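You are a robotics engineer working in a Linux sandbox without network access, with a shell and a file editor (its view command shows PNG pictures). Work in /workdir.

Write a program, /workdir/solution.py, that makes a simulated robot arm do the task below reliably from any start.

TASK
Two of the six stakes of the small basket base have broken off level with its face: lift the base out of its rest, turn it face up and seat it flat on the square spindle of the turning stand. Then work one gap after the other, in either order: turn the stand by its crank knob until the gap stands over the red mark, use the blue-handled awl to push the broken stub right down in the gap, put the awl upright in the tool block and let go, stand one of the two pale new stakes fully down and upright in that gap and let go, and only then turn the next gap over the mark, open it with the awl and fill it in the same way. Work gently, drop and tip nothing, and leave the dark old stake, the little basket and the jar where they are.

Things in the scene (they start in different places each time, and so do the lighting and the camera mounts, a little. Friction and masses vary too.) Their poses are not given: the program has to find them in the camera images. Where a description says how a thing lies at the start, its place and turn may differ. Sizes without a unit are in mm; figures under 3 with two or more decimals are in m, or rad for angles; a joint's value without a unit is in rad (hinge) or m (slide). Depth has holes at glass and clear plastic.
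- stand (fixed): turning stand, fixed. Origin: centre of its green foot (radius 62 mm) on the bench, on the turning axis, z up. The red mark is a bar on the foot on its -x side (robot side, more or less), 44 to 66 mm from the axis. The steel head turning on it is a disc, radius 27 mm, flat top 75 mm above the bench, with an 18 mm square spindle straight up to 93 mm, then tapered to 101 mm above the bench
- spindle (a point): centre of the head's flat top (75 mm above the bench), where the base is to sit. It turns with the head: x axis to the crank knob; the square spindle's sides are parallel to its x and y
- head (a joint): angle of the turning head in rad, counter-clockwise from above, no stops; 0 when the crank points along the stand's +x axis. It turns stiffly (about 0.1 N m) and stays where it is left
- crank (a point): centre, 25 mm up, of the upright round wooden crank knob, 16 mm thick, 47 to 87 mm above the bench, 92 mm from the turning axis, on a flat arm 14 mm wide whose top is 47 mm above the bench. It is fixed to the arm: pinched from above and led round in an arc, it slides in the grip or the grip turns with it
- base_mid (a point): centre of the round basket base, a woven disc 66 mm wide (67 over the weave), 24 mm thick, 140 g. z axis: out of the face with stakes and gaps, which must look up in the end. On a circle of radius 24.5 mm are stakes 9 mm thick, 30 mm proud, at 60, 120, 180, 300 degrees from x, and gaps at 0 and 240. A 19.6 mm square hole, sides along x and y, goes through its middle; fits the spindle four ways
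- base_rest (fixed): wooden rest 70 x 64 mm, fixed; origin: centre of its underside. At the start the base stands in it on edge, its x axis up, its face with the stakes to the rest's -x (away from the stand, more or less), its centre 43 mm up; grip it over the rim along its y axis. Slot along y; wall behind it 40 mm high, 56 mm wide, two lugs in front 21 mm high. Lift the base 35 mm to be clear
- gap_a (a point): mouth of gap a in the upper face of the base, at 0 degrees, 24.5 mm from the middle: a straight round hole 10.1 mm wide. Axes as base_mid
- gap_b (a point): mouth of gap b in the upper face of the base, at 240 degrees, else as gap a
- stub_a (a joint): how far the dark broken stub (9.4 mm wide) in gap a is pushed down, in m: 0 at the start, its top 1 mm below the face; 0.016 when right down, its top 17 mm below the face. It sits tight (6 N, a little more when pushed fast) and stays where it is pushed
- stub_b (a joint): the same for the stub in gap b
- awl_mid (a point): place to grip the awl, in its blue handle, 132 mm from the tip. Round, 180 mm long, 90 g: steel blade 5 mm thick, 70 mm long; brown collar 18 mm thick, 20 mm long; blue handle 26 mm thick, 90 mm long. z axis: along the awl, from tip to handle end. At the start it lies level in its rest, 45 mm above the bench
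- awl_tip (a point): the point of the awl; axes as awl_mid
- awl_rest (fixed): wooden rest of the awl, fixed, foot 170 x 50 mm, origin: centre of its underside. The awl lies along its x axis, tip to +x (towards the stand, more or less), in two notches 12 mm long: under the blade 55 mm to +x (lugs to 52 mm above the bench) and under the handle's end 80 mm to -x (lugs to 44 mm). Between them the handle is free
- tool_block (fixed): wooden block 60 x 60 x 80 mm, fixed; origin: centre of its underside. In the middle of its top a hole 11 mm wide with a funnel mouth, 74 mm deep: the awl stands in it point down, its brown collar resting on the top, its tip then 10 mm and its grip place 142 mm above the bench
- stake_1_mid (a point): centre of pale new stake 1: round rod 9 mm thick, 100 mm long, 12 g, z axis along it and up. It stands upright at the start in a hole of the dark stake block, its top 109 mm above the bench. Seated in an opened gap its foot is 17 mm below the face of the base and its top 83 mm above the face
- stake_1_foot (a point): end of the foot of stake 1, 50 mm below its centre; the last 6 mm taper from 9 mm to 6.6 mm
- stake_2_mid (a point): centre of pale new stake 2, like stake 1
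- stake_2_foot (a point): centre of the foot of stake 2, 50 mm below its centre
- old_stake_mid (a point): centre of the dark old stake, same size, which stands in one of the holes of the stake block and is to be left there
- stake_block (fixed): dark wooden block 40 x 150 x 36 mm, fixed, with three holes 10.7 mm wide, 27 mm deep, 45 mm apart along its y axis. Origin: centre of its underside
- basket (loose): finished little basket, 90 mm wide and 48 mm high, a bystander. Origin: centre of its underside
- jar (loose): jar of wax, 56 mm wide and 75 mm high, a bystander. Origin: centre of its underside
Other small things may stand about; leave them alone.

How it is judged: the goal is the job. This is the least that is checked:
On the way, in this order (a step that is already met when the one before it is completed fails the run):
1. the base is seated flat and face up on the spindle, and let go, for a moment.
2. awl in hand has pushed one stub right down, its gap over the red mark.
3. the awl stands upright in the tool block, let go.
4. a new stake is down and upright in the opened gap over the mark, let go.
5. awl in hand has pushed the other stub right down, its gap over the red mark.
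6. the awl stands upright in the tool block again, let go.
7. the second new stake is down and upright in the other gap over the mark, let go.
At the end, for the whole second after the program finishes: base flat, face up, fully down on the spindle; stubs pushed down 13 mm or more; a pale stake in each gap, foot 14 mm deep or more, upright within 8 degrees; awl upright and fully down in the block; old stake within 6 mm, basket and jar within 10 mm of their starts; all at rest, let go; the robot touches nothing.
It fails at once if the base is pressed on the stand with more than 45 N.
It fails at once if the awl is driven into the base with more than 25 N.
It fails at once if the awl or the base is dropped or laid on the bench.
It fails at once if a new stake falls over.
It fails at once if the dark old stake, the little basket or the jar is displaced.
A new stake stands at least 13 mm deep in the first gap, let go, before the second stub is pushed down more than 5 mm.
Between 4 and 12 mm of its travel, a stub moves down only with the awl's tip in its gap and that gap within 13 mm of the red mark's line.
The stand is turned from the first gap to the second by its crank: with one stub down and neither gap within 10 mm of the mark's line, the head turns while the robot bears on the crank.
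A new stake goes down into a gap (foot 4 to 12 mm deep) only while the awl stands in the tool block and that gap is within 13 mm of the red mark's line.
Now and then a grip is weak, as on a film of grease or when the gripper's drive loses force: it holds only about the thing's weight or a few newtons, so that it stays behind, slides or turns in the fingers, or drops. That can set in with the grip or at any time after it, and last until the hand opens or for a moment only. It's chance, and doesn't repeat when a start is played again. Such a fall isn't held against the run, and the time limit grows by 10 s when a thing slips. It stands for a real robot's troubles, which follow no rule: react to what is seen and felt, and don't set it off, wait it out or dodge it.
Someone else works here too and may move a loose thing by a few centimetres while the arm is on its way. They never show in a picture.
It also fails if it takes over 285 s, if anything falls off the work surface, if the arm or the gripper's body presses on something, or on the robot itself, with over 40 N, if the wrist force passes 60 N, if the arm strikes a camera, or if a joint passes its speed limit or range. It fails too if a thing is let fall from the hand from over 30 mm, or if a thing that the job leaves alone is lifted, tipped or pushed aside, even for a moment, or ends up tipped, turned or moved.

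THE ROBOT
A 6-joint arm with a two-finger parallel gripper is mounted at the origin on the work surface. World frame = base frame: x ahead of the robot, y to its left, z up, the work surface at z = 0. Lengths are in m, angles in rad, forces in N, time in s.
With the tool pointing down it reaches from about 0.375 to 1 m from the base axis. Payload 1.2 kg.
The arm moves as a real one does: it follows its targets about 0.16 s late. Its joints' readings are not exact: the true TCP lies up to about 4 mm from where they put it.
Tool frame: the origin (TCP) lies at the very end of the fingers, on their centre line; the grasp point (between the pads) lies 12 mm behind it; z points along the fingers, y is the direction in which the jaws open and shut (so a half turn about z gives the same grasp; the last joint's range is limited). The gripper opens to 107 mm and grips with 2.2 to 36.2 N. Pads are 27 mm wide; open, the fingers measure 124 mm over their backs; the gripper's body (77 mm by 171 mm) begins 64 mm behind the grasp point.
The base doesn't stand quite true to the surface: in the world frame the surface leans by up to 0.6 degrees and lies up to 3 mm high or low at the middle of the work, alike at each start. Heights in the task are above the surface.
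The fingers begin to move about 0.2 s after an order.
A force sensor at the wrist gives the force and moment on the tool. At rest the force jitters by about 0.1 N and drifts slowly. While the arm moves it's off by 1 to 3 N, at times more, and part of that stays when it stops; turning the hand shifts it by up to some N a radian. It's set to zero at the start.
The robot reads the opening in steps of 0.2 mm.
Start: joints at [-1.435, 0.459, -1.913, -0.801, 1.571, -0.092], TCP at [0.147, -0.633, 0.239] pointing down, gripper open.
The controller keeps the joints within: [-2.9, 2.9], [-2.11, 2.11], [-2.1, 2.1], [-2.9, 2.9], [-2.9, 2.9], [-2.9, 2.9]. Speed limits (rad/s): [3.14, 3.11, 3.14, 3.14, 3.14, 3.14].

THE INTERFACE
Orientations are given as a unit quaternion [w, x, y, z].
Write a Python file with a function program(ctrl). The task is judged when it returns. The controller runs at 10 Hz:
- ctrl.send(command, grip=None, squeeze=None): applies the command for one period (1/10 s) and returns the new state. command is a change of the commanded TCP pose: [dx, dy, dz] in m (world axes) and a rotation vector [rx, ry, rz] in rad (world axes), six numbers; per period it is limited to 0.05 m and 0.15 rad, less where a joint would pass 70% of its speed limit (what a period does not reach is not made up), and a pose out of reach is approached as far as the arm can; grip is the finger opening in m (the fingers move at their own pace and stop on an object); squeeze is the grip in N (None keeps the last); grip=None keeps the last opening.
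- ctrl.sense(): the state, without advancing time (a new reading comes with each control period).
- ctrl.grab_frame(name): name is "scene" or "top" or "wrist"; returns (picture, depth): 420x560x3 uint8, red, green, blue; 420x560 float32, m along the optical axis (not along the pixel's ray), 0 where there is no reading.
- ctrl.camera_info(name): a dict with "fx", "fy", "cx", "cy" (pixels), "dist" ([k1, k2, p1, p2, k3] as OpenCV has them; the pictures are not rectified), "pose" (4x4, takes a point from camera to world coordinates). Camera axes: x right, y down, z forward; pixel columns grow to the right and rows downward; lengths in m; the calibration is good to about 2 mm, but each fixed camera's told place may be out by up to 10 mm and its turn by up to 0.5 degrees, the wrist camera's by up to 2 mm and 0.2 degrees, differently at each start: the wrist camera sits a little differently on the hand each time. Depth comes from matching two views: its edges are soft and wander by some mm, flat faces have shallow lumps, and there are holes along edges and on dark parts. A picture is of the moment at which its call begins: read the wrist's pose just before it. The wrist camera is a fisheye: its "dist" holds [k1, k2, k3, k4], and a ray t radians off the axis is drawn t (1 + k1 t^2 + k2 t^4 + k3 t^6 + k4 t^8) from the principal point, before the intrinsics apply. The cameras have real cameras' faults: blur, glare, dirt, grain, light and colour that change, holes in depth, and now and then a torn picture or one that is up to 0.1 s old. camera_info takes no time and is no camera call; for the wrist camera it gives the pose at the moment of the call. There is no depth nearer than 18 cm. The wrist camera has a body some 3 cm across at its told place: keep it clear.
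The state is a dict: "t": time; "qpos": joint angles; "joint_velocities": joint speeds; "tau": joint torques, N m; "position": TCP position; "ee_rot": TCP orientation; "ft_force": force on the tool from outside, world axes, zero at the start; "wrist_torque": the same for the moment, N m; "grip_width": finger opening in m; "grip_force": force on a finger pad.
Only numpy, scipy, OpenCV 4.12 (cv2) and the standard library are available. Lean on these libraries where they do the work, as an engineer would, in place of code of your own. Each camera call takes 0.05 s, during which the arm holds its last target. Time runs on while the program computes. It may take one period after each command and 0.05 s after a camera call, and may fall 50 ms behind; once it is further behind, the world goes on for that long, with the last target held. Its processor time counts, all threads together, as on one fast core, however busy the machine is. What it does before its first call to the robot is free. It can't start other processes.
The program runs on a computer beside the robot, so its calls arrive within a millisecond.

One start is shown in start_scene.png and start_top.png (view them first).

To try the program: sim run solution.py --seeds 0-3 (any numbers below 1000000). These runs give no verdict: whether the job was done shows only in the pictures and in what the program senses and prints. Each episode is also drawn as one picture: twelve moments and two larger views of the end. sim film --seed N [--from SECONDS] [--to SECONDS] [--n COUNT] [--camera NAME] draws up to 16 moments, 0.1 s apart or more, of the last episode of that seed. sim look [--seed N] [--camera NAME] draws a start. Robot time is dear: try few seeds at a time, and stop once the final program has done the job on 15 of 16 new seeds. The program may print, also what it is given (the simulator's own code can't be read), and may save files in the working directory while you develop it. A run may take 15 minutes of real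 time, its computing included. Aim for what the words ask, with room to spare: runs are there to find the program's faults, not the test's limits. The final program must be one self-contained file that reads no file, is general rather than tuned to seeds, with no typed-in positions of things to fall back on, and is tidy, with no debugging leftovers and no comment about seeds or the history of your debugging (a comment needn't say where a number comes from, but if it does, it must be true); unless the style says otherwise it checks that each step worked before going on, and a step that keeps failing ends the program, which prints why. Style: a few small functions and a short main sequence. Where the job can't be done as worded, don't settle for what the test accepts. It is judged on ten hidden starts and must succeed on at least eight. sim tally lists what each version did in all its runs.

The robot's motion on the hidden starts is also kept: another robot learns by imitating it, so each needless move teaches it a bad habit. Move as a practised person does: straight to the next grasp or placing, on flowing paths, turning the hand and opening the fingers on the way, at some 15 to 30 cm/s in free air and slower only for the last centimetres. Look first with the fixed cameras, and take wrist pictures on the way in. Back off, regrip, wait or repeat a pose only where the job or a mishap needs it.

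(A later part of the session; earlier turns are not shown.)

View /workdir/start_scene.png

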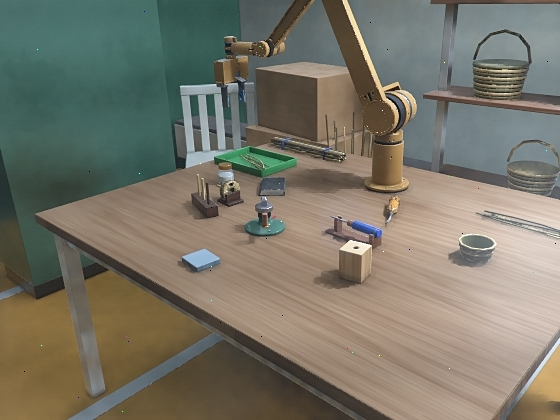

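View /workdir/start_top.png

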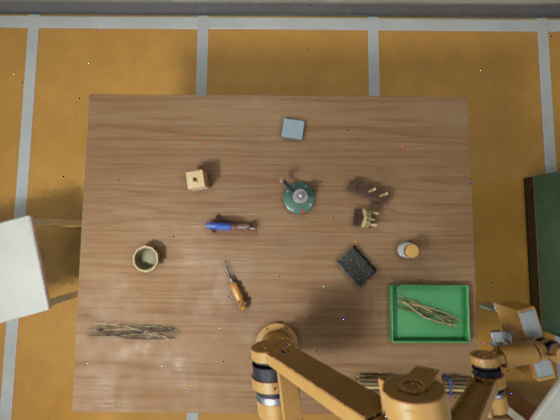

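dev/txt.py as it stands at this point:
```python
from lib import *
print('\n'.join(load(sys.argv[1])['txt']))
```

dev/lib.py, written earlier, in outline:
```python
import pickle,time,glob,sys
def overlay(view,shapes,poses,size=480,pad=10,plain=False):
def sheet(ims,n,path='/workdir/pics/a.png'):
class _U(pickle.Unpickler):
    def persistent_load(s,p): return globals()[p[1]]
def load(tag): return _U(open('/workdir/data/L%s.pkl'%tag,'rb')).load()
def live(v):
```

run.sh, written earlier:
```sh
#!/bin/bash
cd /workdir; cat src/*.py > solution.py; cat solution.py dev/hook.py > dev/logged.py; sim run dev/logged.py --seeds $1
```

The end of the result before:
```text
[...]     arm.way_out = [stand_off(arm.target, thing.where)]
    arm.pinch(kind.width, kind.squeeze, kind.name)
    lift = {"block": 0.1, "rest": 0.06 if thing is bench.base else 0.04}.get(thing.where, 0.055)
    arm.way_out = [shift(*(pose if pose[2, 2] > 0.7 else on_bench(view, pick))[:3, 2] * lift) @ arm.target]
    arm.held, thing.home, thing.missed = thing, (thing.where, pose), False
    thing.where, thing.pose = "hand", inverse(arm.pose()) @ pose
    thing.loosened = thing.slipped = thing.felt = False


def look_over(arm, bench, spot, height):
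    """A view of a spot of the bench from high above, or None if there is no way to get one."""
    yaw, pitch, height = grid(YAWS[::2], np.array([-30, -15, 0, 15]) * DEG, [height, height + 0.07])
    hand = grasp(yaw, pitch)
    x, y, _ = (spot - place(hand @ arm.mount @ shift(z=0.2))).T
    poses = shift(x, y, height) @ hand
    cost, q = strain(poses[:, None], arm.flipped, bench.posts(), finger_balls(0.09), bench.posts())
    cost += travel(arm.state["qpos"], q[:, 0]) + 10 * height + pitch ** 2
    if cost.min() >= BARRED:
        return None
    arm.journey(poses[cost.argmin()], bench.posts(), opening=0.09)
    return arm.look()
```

```bash
cd /workdir; ls dev/inject.json 2>/dev/null; dev/run.sh 17,20,24,32,35 2>&1 | grep -v drawn
```

```text
seed 17: ran (78.31 s, 1.21 s of it while the program computed)
  peaks (forces smoothed over 0.04 s; joint_speed as a share of its limit): {'wrist_N': 14.48, 'joint_speed': 0.41}
  printed:
    76.8 Both gaps are filled.
    base:26.1/26.0(7,15N) awl:17.2/-0.1(2,14N) awl:69.2/69.2(3,11N) stake:17.5/17.5(1,10N) awl:17.1/-0.1(1,13N) awl:68.5/68.5(1,8N) stake:17.4/17.3(1,11N) moved:3(h84),3(h48),4(h41)
    LOG 258853 weak 0
seed 20: ran (80.76 s, 1.21 s of it while the program computed)
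  peaks (forces smoothed over 0.04 s; joint_speed as a share of its limit): {'wrist_N': 20.91, 'joint_speed': 0.52}
  printed:
    39.0 fill_gap: the new stake slipped out of the fingers
    79.2 Both gaps are filled.
    base:25.6/25.5(8,21N) awl:18.6/1.1(1,17N) awl:69.0/69.0(1,11N) stake:17.0/16.9(2,9N) awl:19.2/2.0(1,15N) awl:70.1/70.1(3,13N) stake:17.4/17.3(2,11N) moved:3(h48),43(h43),3(h84),43(h41),30(h81)
    LOG 942579 weak 10 38.5:0.4N/8.2 38.6:0.3N/8.2 38.7:0.3N/8.2 38.8:0.3N/8.2 38.9:0.3N/8.0 39.0:0.0N/1.4 39.1:0.0N/0.5 39.2:0.0N/0.5
seed 24: ran (82.1 s, 1.2 s of it while the program computed)
  peaks (forces smoothed over 0.04 s; joint_speed as a share of its limit): {'wrist_N': 17.32, 'joint_speed': 0.51}
  printed:
    80.5 Both gaps are filled.
    base:25.9/25.7(6,19N) awl:17.7/0.7(1,15N) awl:68.9/68.9(2,10N) stake:16.8/16.6(2,8N) awl:18.2/0.9(2,15N) awl:69.3/69.3(2,12N) stake:16.9/16.8(1,8N) moved:3(h47),3(h84),6(h90)
    LOG 701771 weak 0
seed 32: ran (91.59 s, 1.34 s of it while the program computed)
  peaks (forces smoothed over 0.04 s; joint_speed as a share of its limit): {'wrist_N': 13.71, 'joint_speed': 0.49}
  printed:
    90.1 Both gaps are filled.
    base:25.0/25.0(2,14N) awl:17.6/0.0(1,15N) awl:67.7/67.7(2,9N) stake:0.5/-0.1(1,9N) [held x2] stake:0.1/-0.4(1,7N) stake:-0.5/-0.6(2,9N) stake:16.3/16.2(1,9N) awl:19.3/2.1(1,14N) awl:69.9/69.9(2,9N) stake:16.2/16.0(2,9N) moved:4(h48),5(h84),3(h40)
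    LOG 278906 weak 0
seed 35: ran (81.37 s, 1.47 s of it while the program computed)
  peaks (forces smoothed over 0.04 s; joint_speed as a share of its limit): {'wrist_N': 14.84, 'joint_speed': 0.46}
  printed:
    79.9 Both gaps are filled.
    base:26.1/26.1(5,13N) awl:18.0/0.8(2,15N) awl:69.4/69.4(2,10N) stake:17.3/17.2(2,10N) awl:14.7/-2.7(1,15N) awl:69.8/69.8(1,8N) [held x19] stake:17.6/17.5(1,8N) moved:4(h47),3(h84)
    LOG 370498 weak 1 59.7:11.2N/25.6
5 run
```

```bash
cd /workdir; export OMP_NUM_THREADS=1; python dev/txt.py 278906 | sed -n 14,40p; cd dev; python - <<'E'
from lib import *
d=load('942579'); top=d['top']
h0=bench_maps(type('R',(),{'grab_frame':lambda s,n,it=iter(top[:3]):next(it)[1:],'camera_info':lambda s,n:top[0][0]})())[0]
print(np.array(other_things(h0))*1e3)
d=load('278906'); ims=[]
for i,(v,sh,p,x,s,t) in enumerate(d['fits']):
    if 40<t<58: ims.append(overlay(v,sh,p,480)); cv2.putText(ims[-1],'%d %.1f'%(i,t),(3,14),0,.5,(255,255,255),2)
sheet(ims,4)
E
```

View /workdir/pics/a.png

```text
30.1   see_held [-0.15 -0.    0.91  4.12  0.65 -0.53] [0.97 0.78 0.57]
30.1   see_held [ -0.73  -0.1    1.15 -63.04   0.33  -1.07] [0.98 0.79 0.64]
30.1   see_block [ -3.67 -10.65   0.08 -11.89] [0.7 0. ]
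33.5 press awl:67.7/67.7(2,9N)
37.0   see_stake_in_rack [-3.58  0.22  0.11  0.63  2.02 -0.55] [0.64 0.64 0.89 0.66]
40.4   see_held [-0.04  0.7   0.07  0.98 -0.27  0.07] [0.81 0.77 0.9 ]
40.4   see_held [-0.14  0.68  0.21  1.34 -0.27  0.28] [0.81 0.77 0.9 ]
40.4   see_stand [ 2.29  2.06  0.1  -1.43  0.1  -0.13  2.94] [0.7  0.83 0.  ]
42.5 press stake:0.5/-0.1(1,9N)
45.7   see_held [-0.06  0.04 -0.1   2.96 -0.12  0.03] [0.8  0.78 0.9 ]
45.7   see_held [-0.21  0.03 -0.06  1.86 -0.07  0.07] [0.8  0.78 0.9 ]
45.7   see_stand [-0.13  0.11  0.11 -1.69  0.13 -0.1   4.02] [0.67 0.78 0.  ]
47.6 press stake:0.1/-0.4(1,7N)
51.3 press stake:-0.5/-0.6(2,9N)
56.0 press stake:16.3/16.2(1,9N)
58.7   see_stand [ -0.76  -0.44  -0.04   4.77   0.07  -0.01 -11.12] [0.56 0.63 0.  ]
65.8   see_awl_in_block [-0.83  2.04  0.1   0.27 -1.42 -0.4   0.65 -5.69] [0.83 0.   0.89 0.71]
69.5   see_held [-0.07  1.26 -0.66  2.25  0.38 -0.28] [0.93 0.8  0.56]
69.5   see_held [-0.4   1.28  0.63 78.95  1.14 -2.42] [0.94 0.83 0.58]
69.5   see_stand [-2.04 -1.33  0.09 -6.54  0.07 -0.07 -5.43] [0.74 0.72 0.  ]
73.3 press awl:19.3/2.1(1,14N)
75.7   see_held [-0.06  0.09  0.41  2.73  1.41 -0.88] [0.96 0.77 0.54]
75.7   see_held [ -0.11   0.1    1.13 -59.58   1.21  -3.5 ] [0.96 0.78 0.6 ]
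75.7   see_block [ 0.26 -1.05  0.02 15.38] [0.81 0.  ]
79.2 press awl:69.9/69.9(2,9N)
82.4   see_stake_in_rack [-1.3  -1.18  0.11 -0.77 -5.95  0.47] [0.59 0.73 0.72]
85.8   see_held [ 0.    0.81  0.74 -0.39  0.41 -0.  ] [0.78 0.84 0.9 ]
[[ 204.5  -429.     10.41   28.91]
 [ 215.    153.     24.09   39.43]
 [ 291.42 -302.57   75.31   36.26]
 [ 333.83  542.42   66.73   48.29]
 [ 329.    496.5    21.23   43.43]
 [ 370.4  -534.     56.99   84.07]
 [ 366.5   513.     14.6    41.28]
 [ 434.    136.5    99.92   64.49]
 [ 474.59 -420.05   60.62   81.31]
 [ 546.8   122.84   61.25   90.1 ]
 [ 612.5  -132.     96.18   91.52]
 [ 646.79 -321.13   97.69   74.15]
 [ 786.5   -54.     12.5    29.04]
 [ 791.    -30.     11.36   27.69]
 [ 800.    -69.     13.75   28.61]]
```

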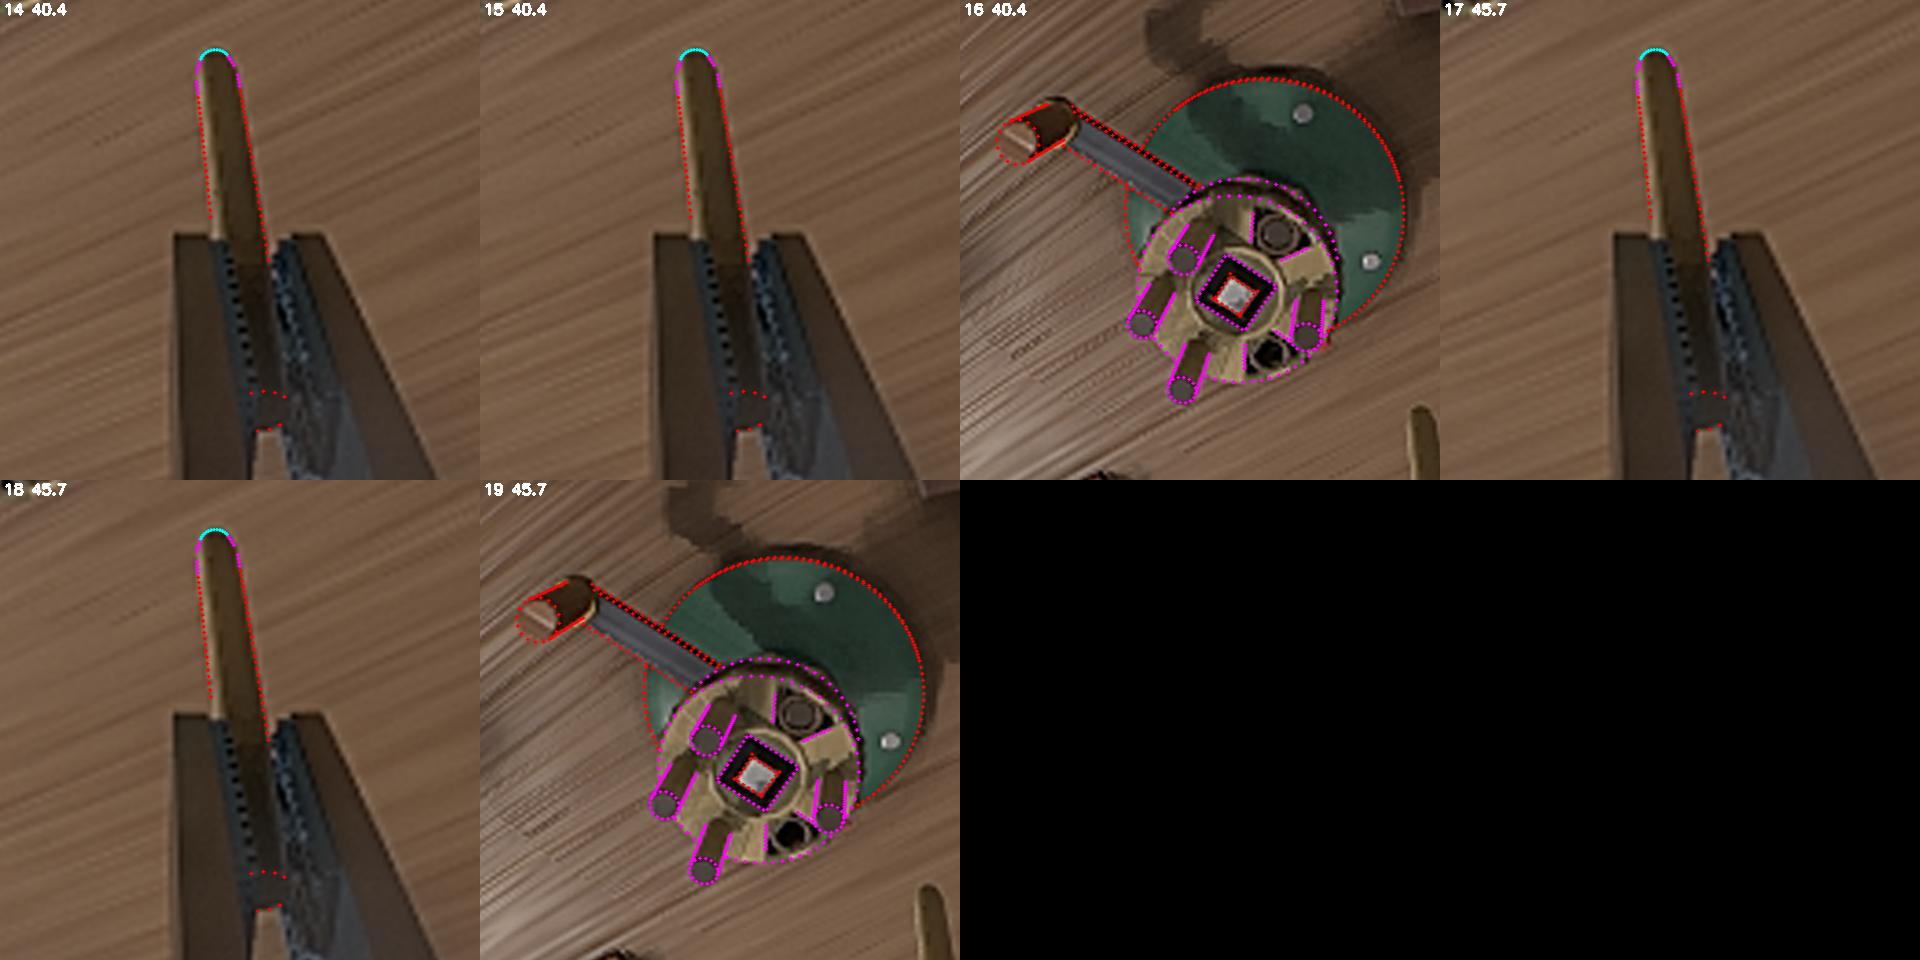

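```bash
cd /workdir/dev; export OMP_NUM_THREADS=1; cat > t_bias.py <<'E'
from lib import *
def poseof(s):
    T=shift(*s['position']); T[:3,:3]=Rotation.from_quat(s['ee_rot'],scalar_first=True).as_matrix(); return T
for f in sorted(glob.glob('/workdir/data/L[0-9]*.pkl')):
    d=load(f[-10:-4]); S=[s for _,_,s in d['steps']]; ts=np.array([s['t'] for s in S]); M=np.array([s['wrist_torque'] for s in S]); Z=np.array([s['position'] for s in S])
    for l in d['txt']:
        if ' press stake' in l:
            t=float(l.split()[0]); i=abs(ts-t).argmin(); dep=float(l.split(':')[1].split('/')[0])
            v=[c for c in d['calls'] if c[0]=='see_held' and c[1]<t][-1][3]; T=poseof(S[i]); a=unit(T[:3,0]*[1,1,0]); b=np.cross(UP,a)
            h=(Z[i-25:i,2]-Z[i,2])*1e3; m=M[i-25:i]; out=''
            if 15<dep<19:
                dm=m[(h>1)&(h<9)].mean(0)-m[(h>18)&(h<26)].mean(0); F=np.cross(UP,dm)/.29
                out='F towards %5.2f across %5.2f'%(F@a,F@b)
            print(f[-10:-4],l[:34].ljust(34),'side %4.0f'%((place(v.tool)-place(T))@b*1e3),'lean %2.0f'%np.degrees(np.arccos(-T[2,2])),'FN'[int(S[i]['qpos'][4]>0)],out)
E
python t_bias.py
```

```text
056923 47.0 press stake:17.3/17.3(1,8N)   side   65 lean  1 F F towards  0.30 across -0.12
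056923 80.1 press stake:17.4/17.3(1,12N)  side   39 lean  7 F F towards -0.00 across -0.00
117446 58.3 press stake:17.4/17.3(2,10N)  side   59 lean  1 F F towards  0.23 across  0.04
117446 92.2 press stake:18.5/18.4(1,10N)  side   42 lean  1 F F towards -0.02 across  0.00
173386 47.1 press stake:23.3/23.3(1,12N)  side   68 lean  7 F 
173386 78.4 press stake:16.4/16.4(0,10N)  side   37 lean  7 F F towards -0.02 across -0.01
224507 41.0 press stake:17.5/17.3(1,9N)   side  -37 lean 23 N F towards -0.12 across -0.14
224507 71.2 press stake:16.9/16.8(1,7N)   side  -31 lean 23 N F towards -0.01 across  0.00
258853 44.2 press stake:17.5/17.5(1,10N)  side   65 lean  1 F F towards -0.01 across -0.01
258853 75.5 press stake:17.4/17.3(1,11N)  side   62 lean  1 F F towards  0.32 across  0.03
278906 42.5 press stake:0.5/-0.1(1,9N)    side  -48 lean 15 N 
278906 47.6 press stake:0.1/-0.4(1,7N)    side  -44 lean 16 N 
278906 51.3 press stake:-0.5/-0.6(2,9N)   side  -44 lean 16 N 
278906 56.0 press stake:16.3/16.2(1,9N)   side  -44 lean 16 N F towards  0.26 across  0.02
278906 88.8 press stake:16.2/16.0(2,9N)   side  -47 lean  8 N F towards -0.14 across -0.04
370498 44.8 press stake:17.3/17.2(2,10N)  side  -39 lean 15 N F towards  0.01 across  0.00
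370498 78.6 press stake:17.6/17.5(1,8N)   side   59 lean  7 F F towards  0.19 across  0.05
405936 53.0 press stake:17.3/17.1(1,9N)   side   81 lean 65 F F towards -0.02 across -0.00
405936 85.3 press stake:17.4/17.3(1,11N)  side   60 lean  7 F F towards -0.00 across -0.00
436655 46.0 press stake:17.5/17.4(1,12N)  side   57 lean  7 F F towards -0.01 across  0.00
436655 76.7 press stake:17.5/17.5(1,12N)  side   58 lean  7 F F towards  0.05 across -0.02
490118 44.3 press stake:17.5/17.4(1,12N)  side   66 lean 15 F F towards -0.03 across  0.00
490118 76.3 press stake:17.7/17.6(1,10N)  side   55 lean  7 F F towards  0.19 across  0.08
655346 42.7 press stake:16.8/16.7(3,10N)  side  -57 lean 23 N F towards -0.36 across -0.16
655346 74.2 press stake:16.8/16.7(1,8N)   side  -51 lean 16 N F towards -0.17 across -0.04
682869 44.9 press stake:17.0/17.0(2,7N)   side  -55 lean  8 N F towards -0.10 across -0.04
682869 99.2 press stake:16.8/16.8(2,7N)   side   29 lean  1 N F towards  0.06 across  0.12
701771 45.8 press stake:16.8/16.6(2,8N)   side  -54 lean 15 N F towards -0.40 across -0.21
701771 79.2 press stake:16.9/16.8(1,8N)   side  -48 lean  8 N F towards -0.01 across -0.01
747571 37.2 press stake:16.1/16.1(1,8N)   side  -41 lean 15 N F towards -0.09 across -0.10
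747571 68.4 press stake:18.0/17.9(1,8N)   side  -46 lean  8 N F towards -0.03 across -0.00
877125 46.2 press stake:13.7/13.7(1,11N)  side   41 lean  7 F 
877125 51.0 press stake:-12.6/-15.8(2,19N side   35 lean 14 F 
877125 56.2 press stake:1.6/0.9(1,9N)     side   34 lean  7 F 
877125 61.2 press stake:-0.3/-0.5(1,7N)   side   30 lean  7 F 
877125 66.2 press stake:-0.2/-0.4(1,8N)   side   28 lean  7 F 
877125 72.0 press stake:16.6/16.5(1,8N)   side   32 lean  7 F F towards  0.01 across  0.02
877125 106.5 press stake:17.7/17.6(1,10N) side   50 lean 15 F F towards -0.04 across -0.02
942579 46.3 press stake:17.0/16.9(2,9N)   side  -57 lean 23 N F towards -0.25 across -0.11
942579 77.9 press stake:17.4/17.3(2,11N)  side  -41 lean 15 N F towards -0.00 across  0.01
983200 57.5 press stake:37.3/- SOFT(1,0N) side   38 lean 52 F 
983200 65.3 press stake:37.3/- SOFT(1,0N) side   38 lean 52 F 
983200 99.4 press stake:16.5/16.4(1,8N)   side  -47 lean  8 N F towards  0.01 across  0.01
```

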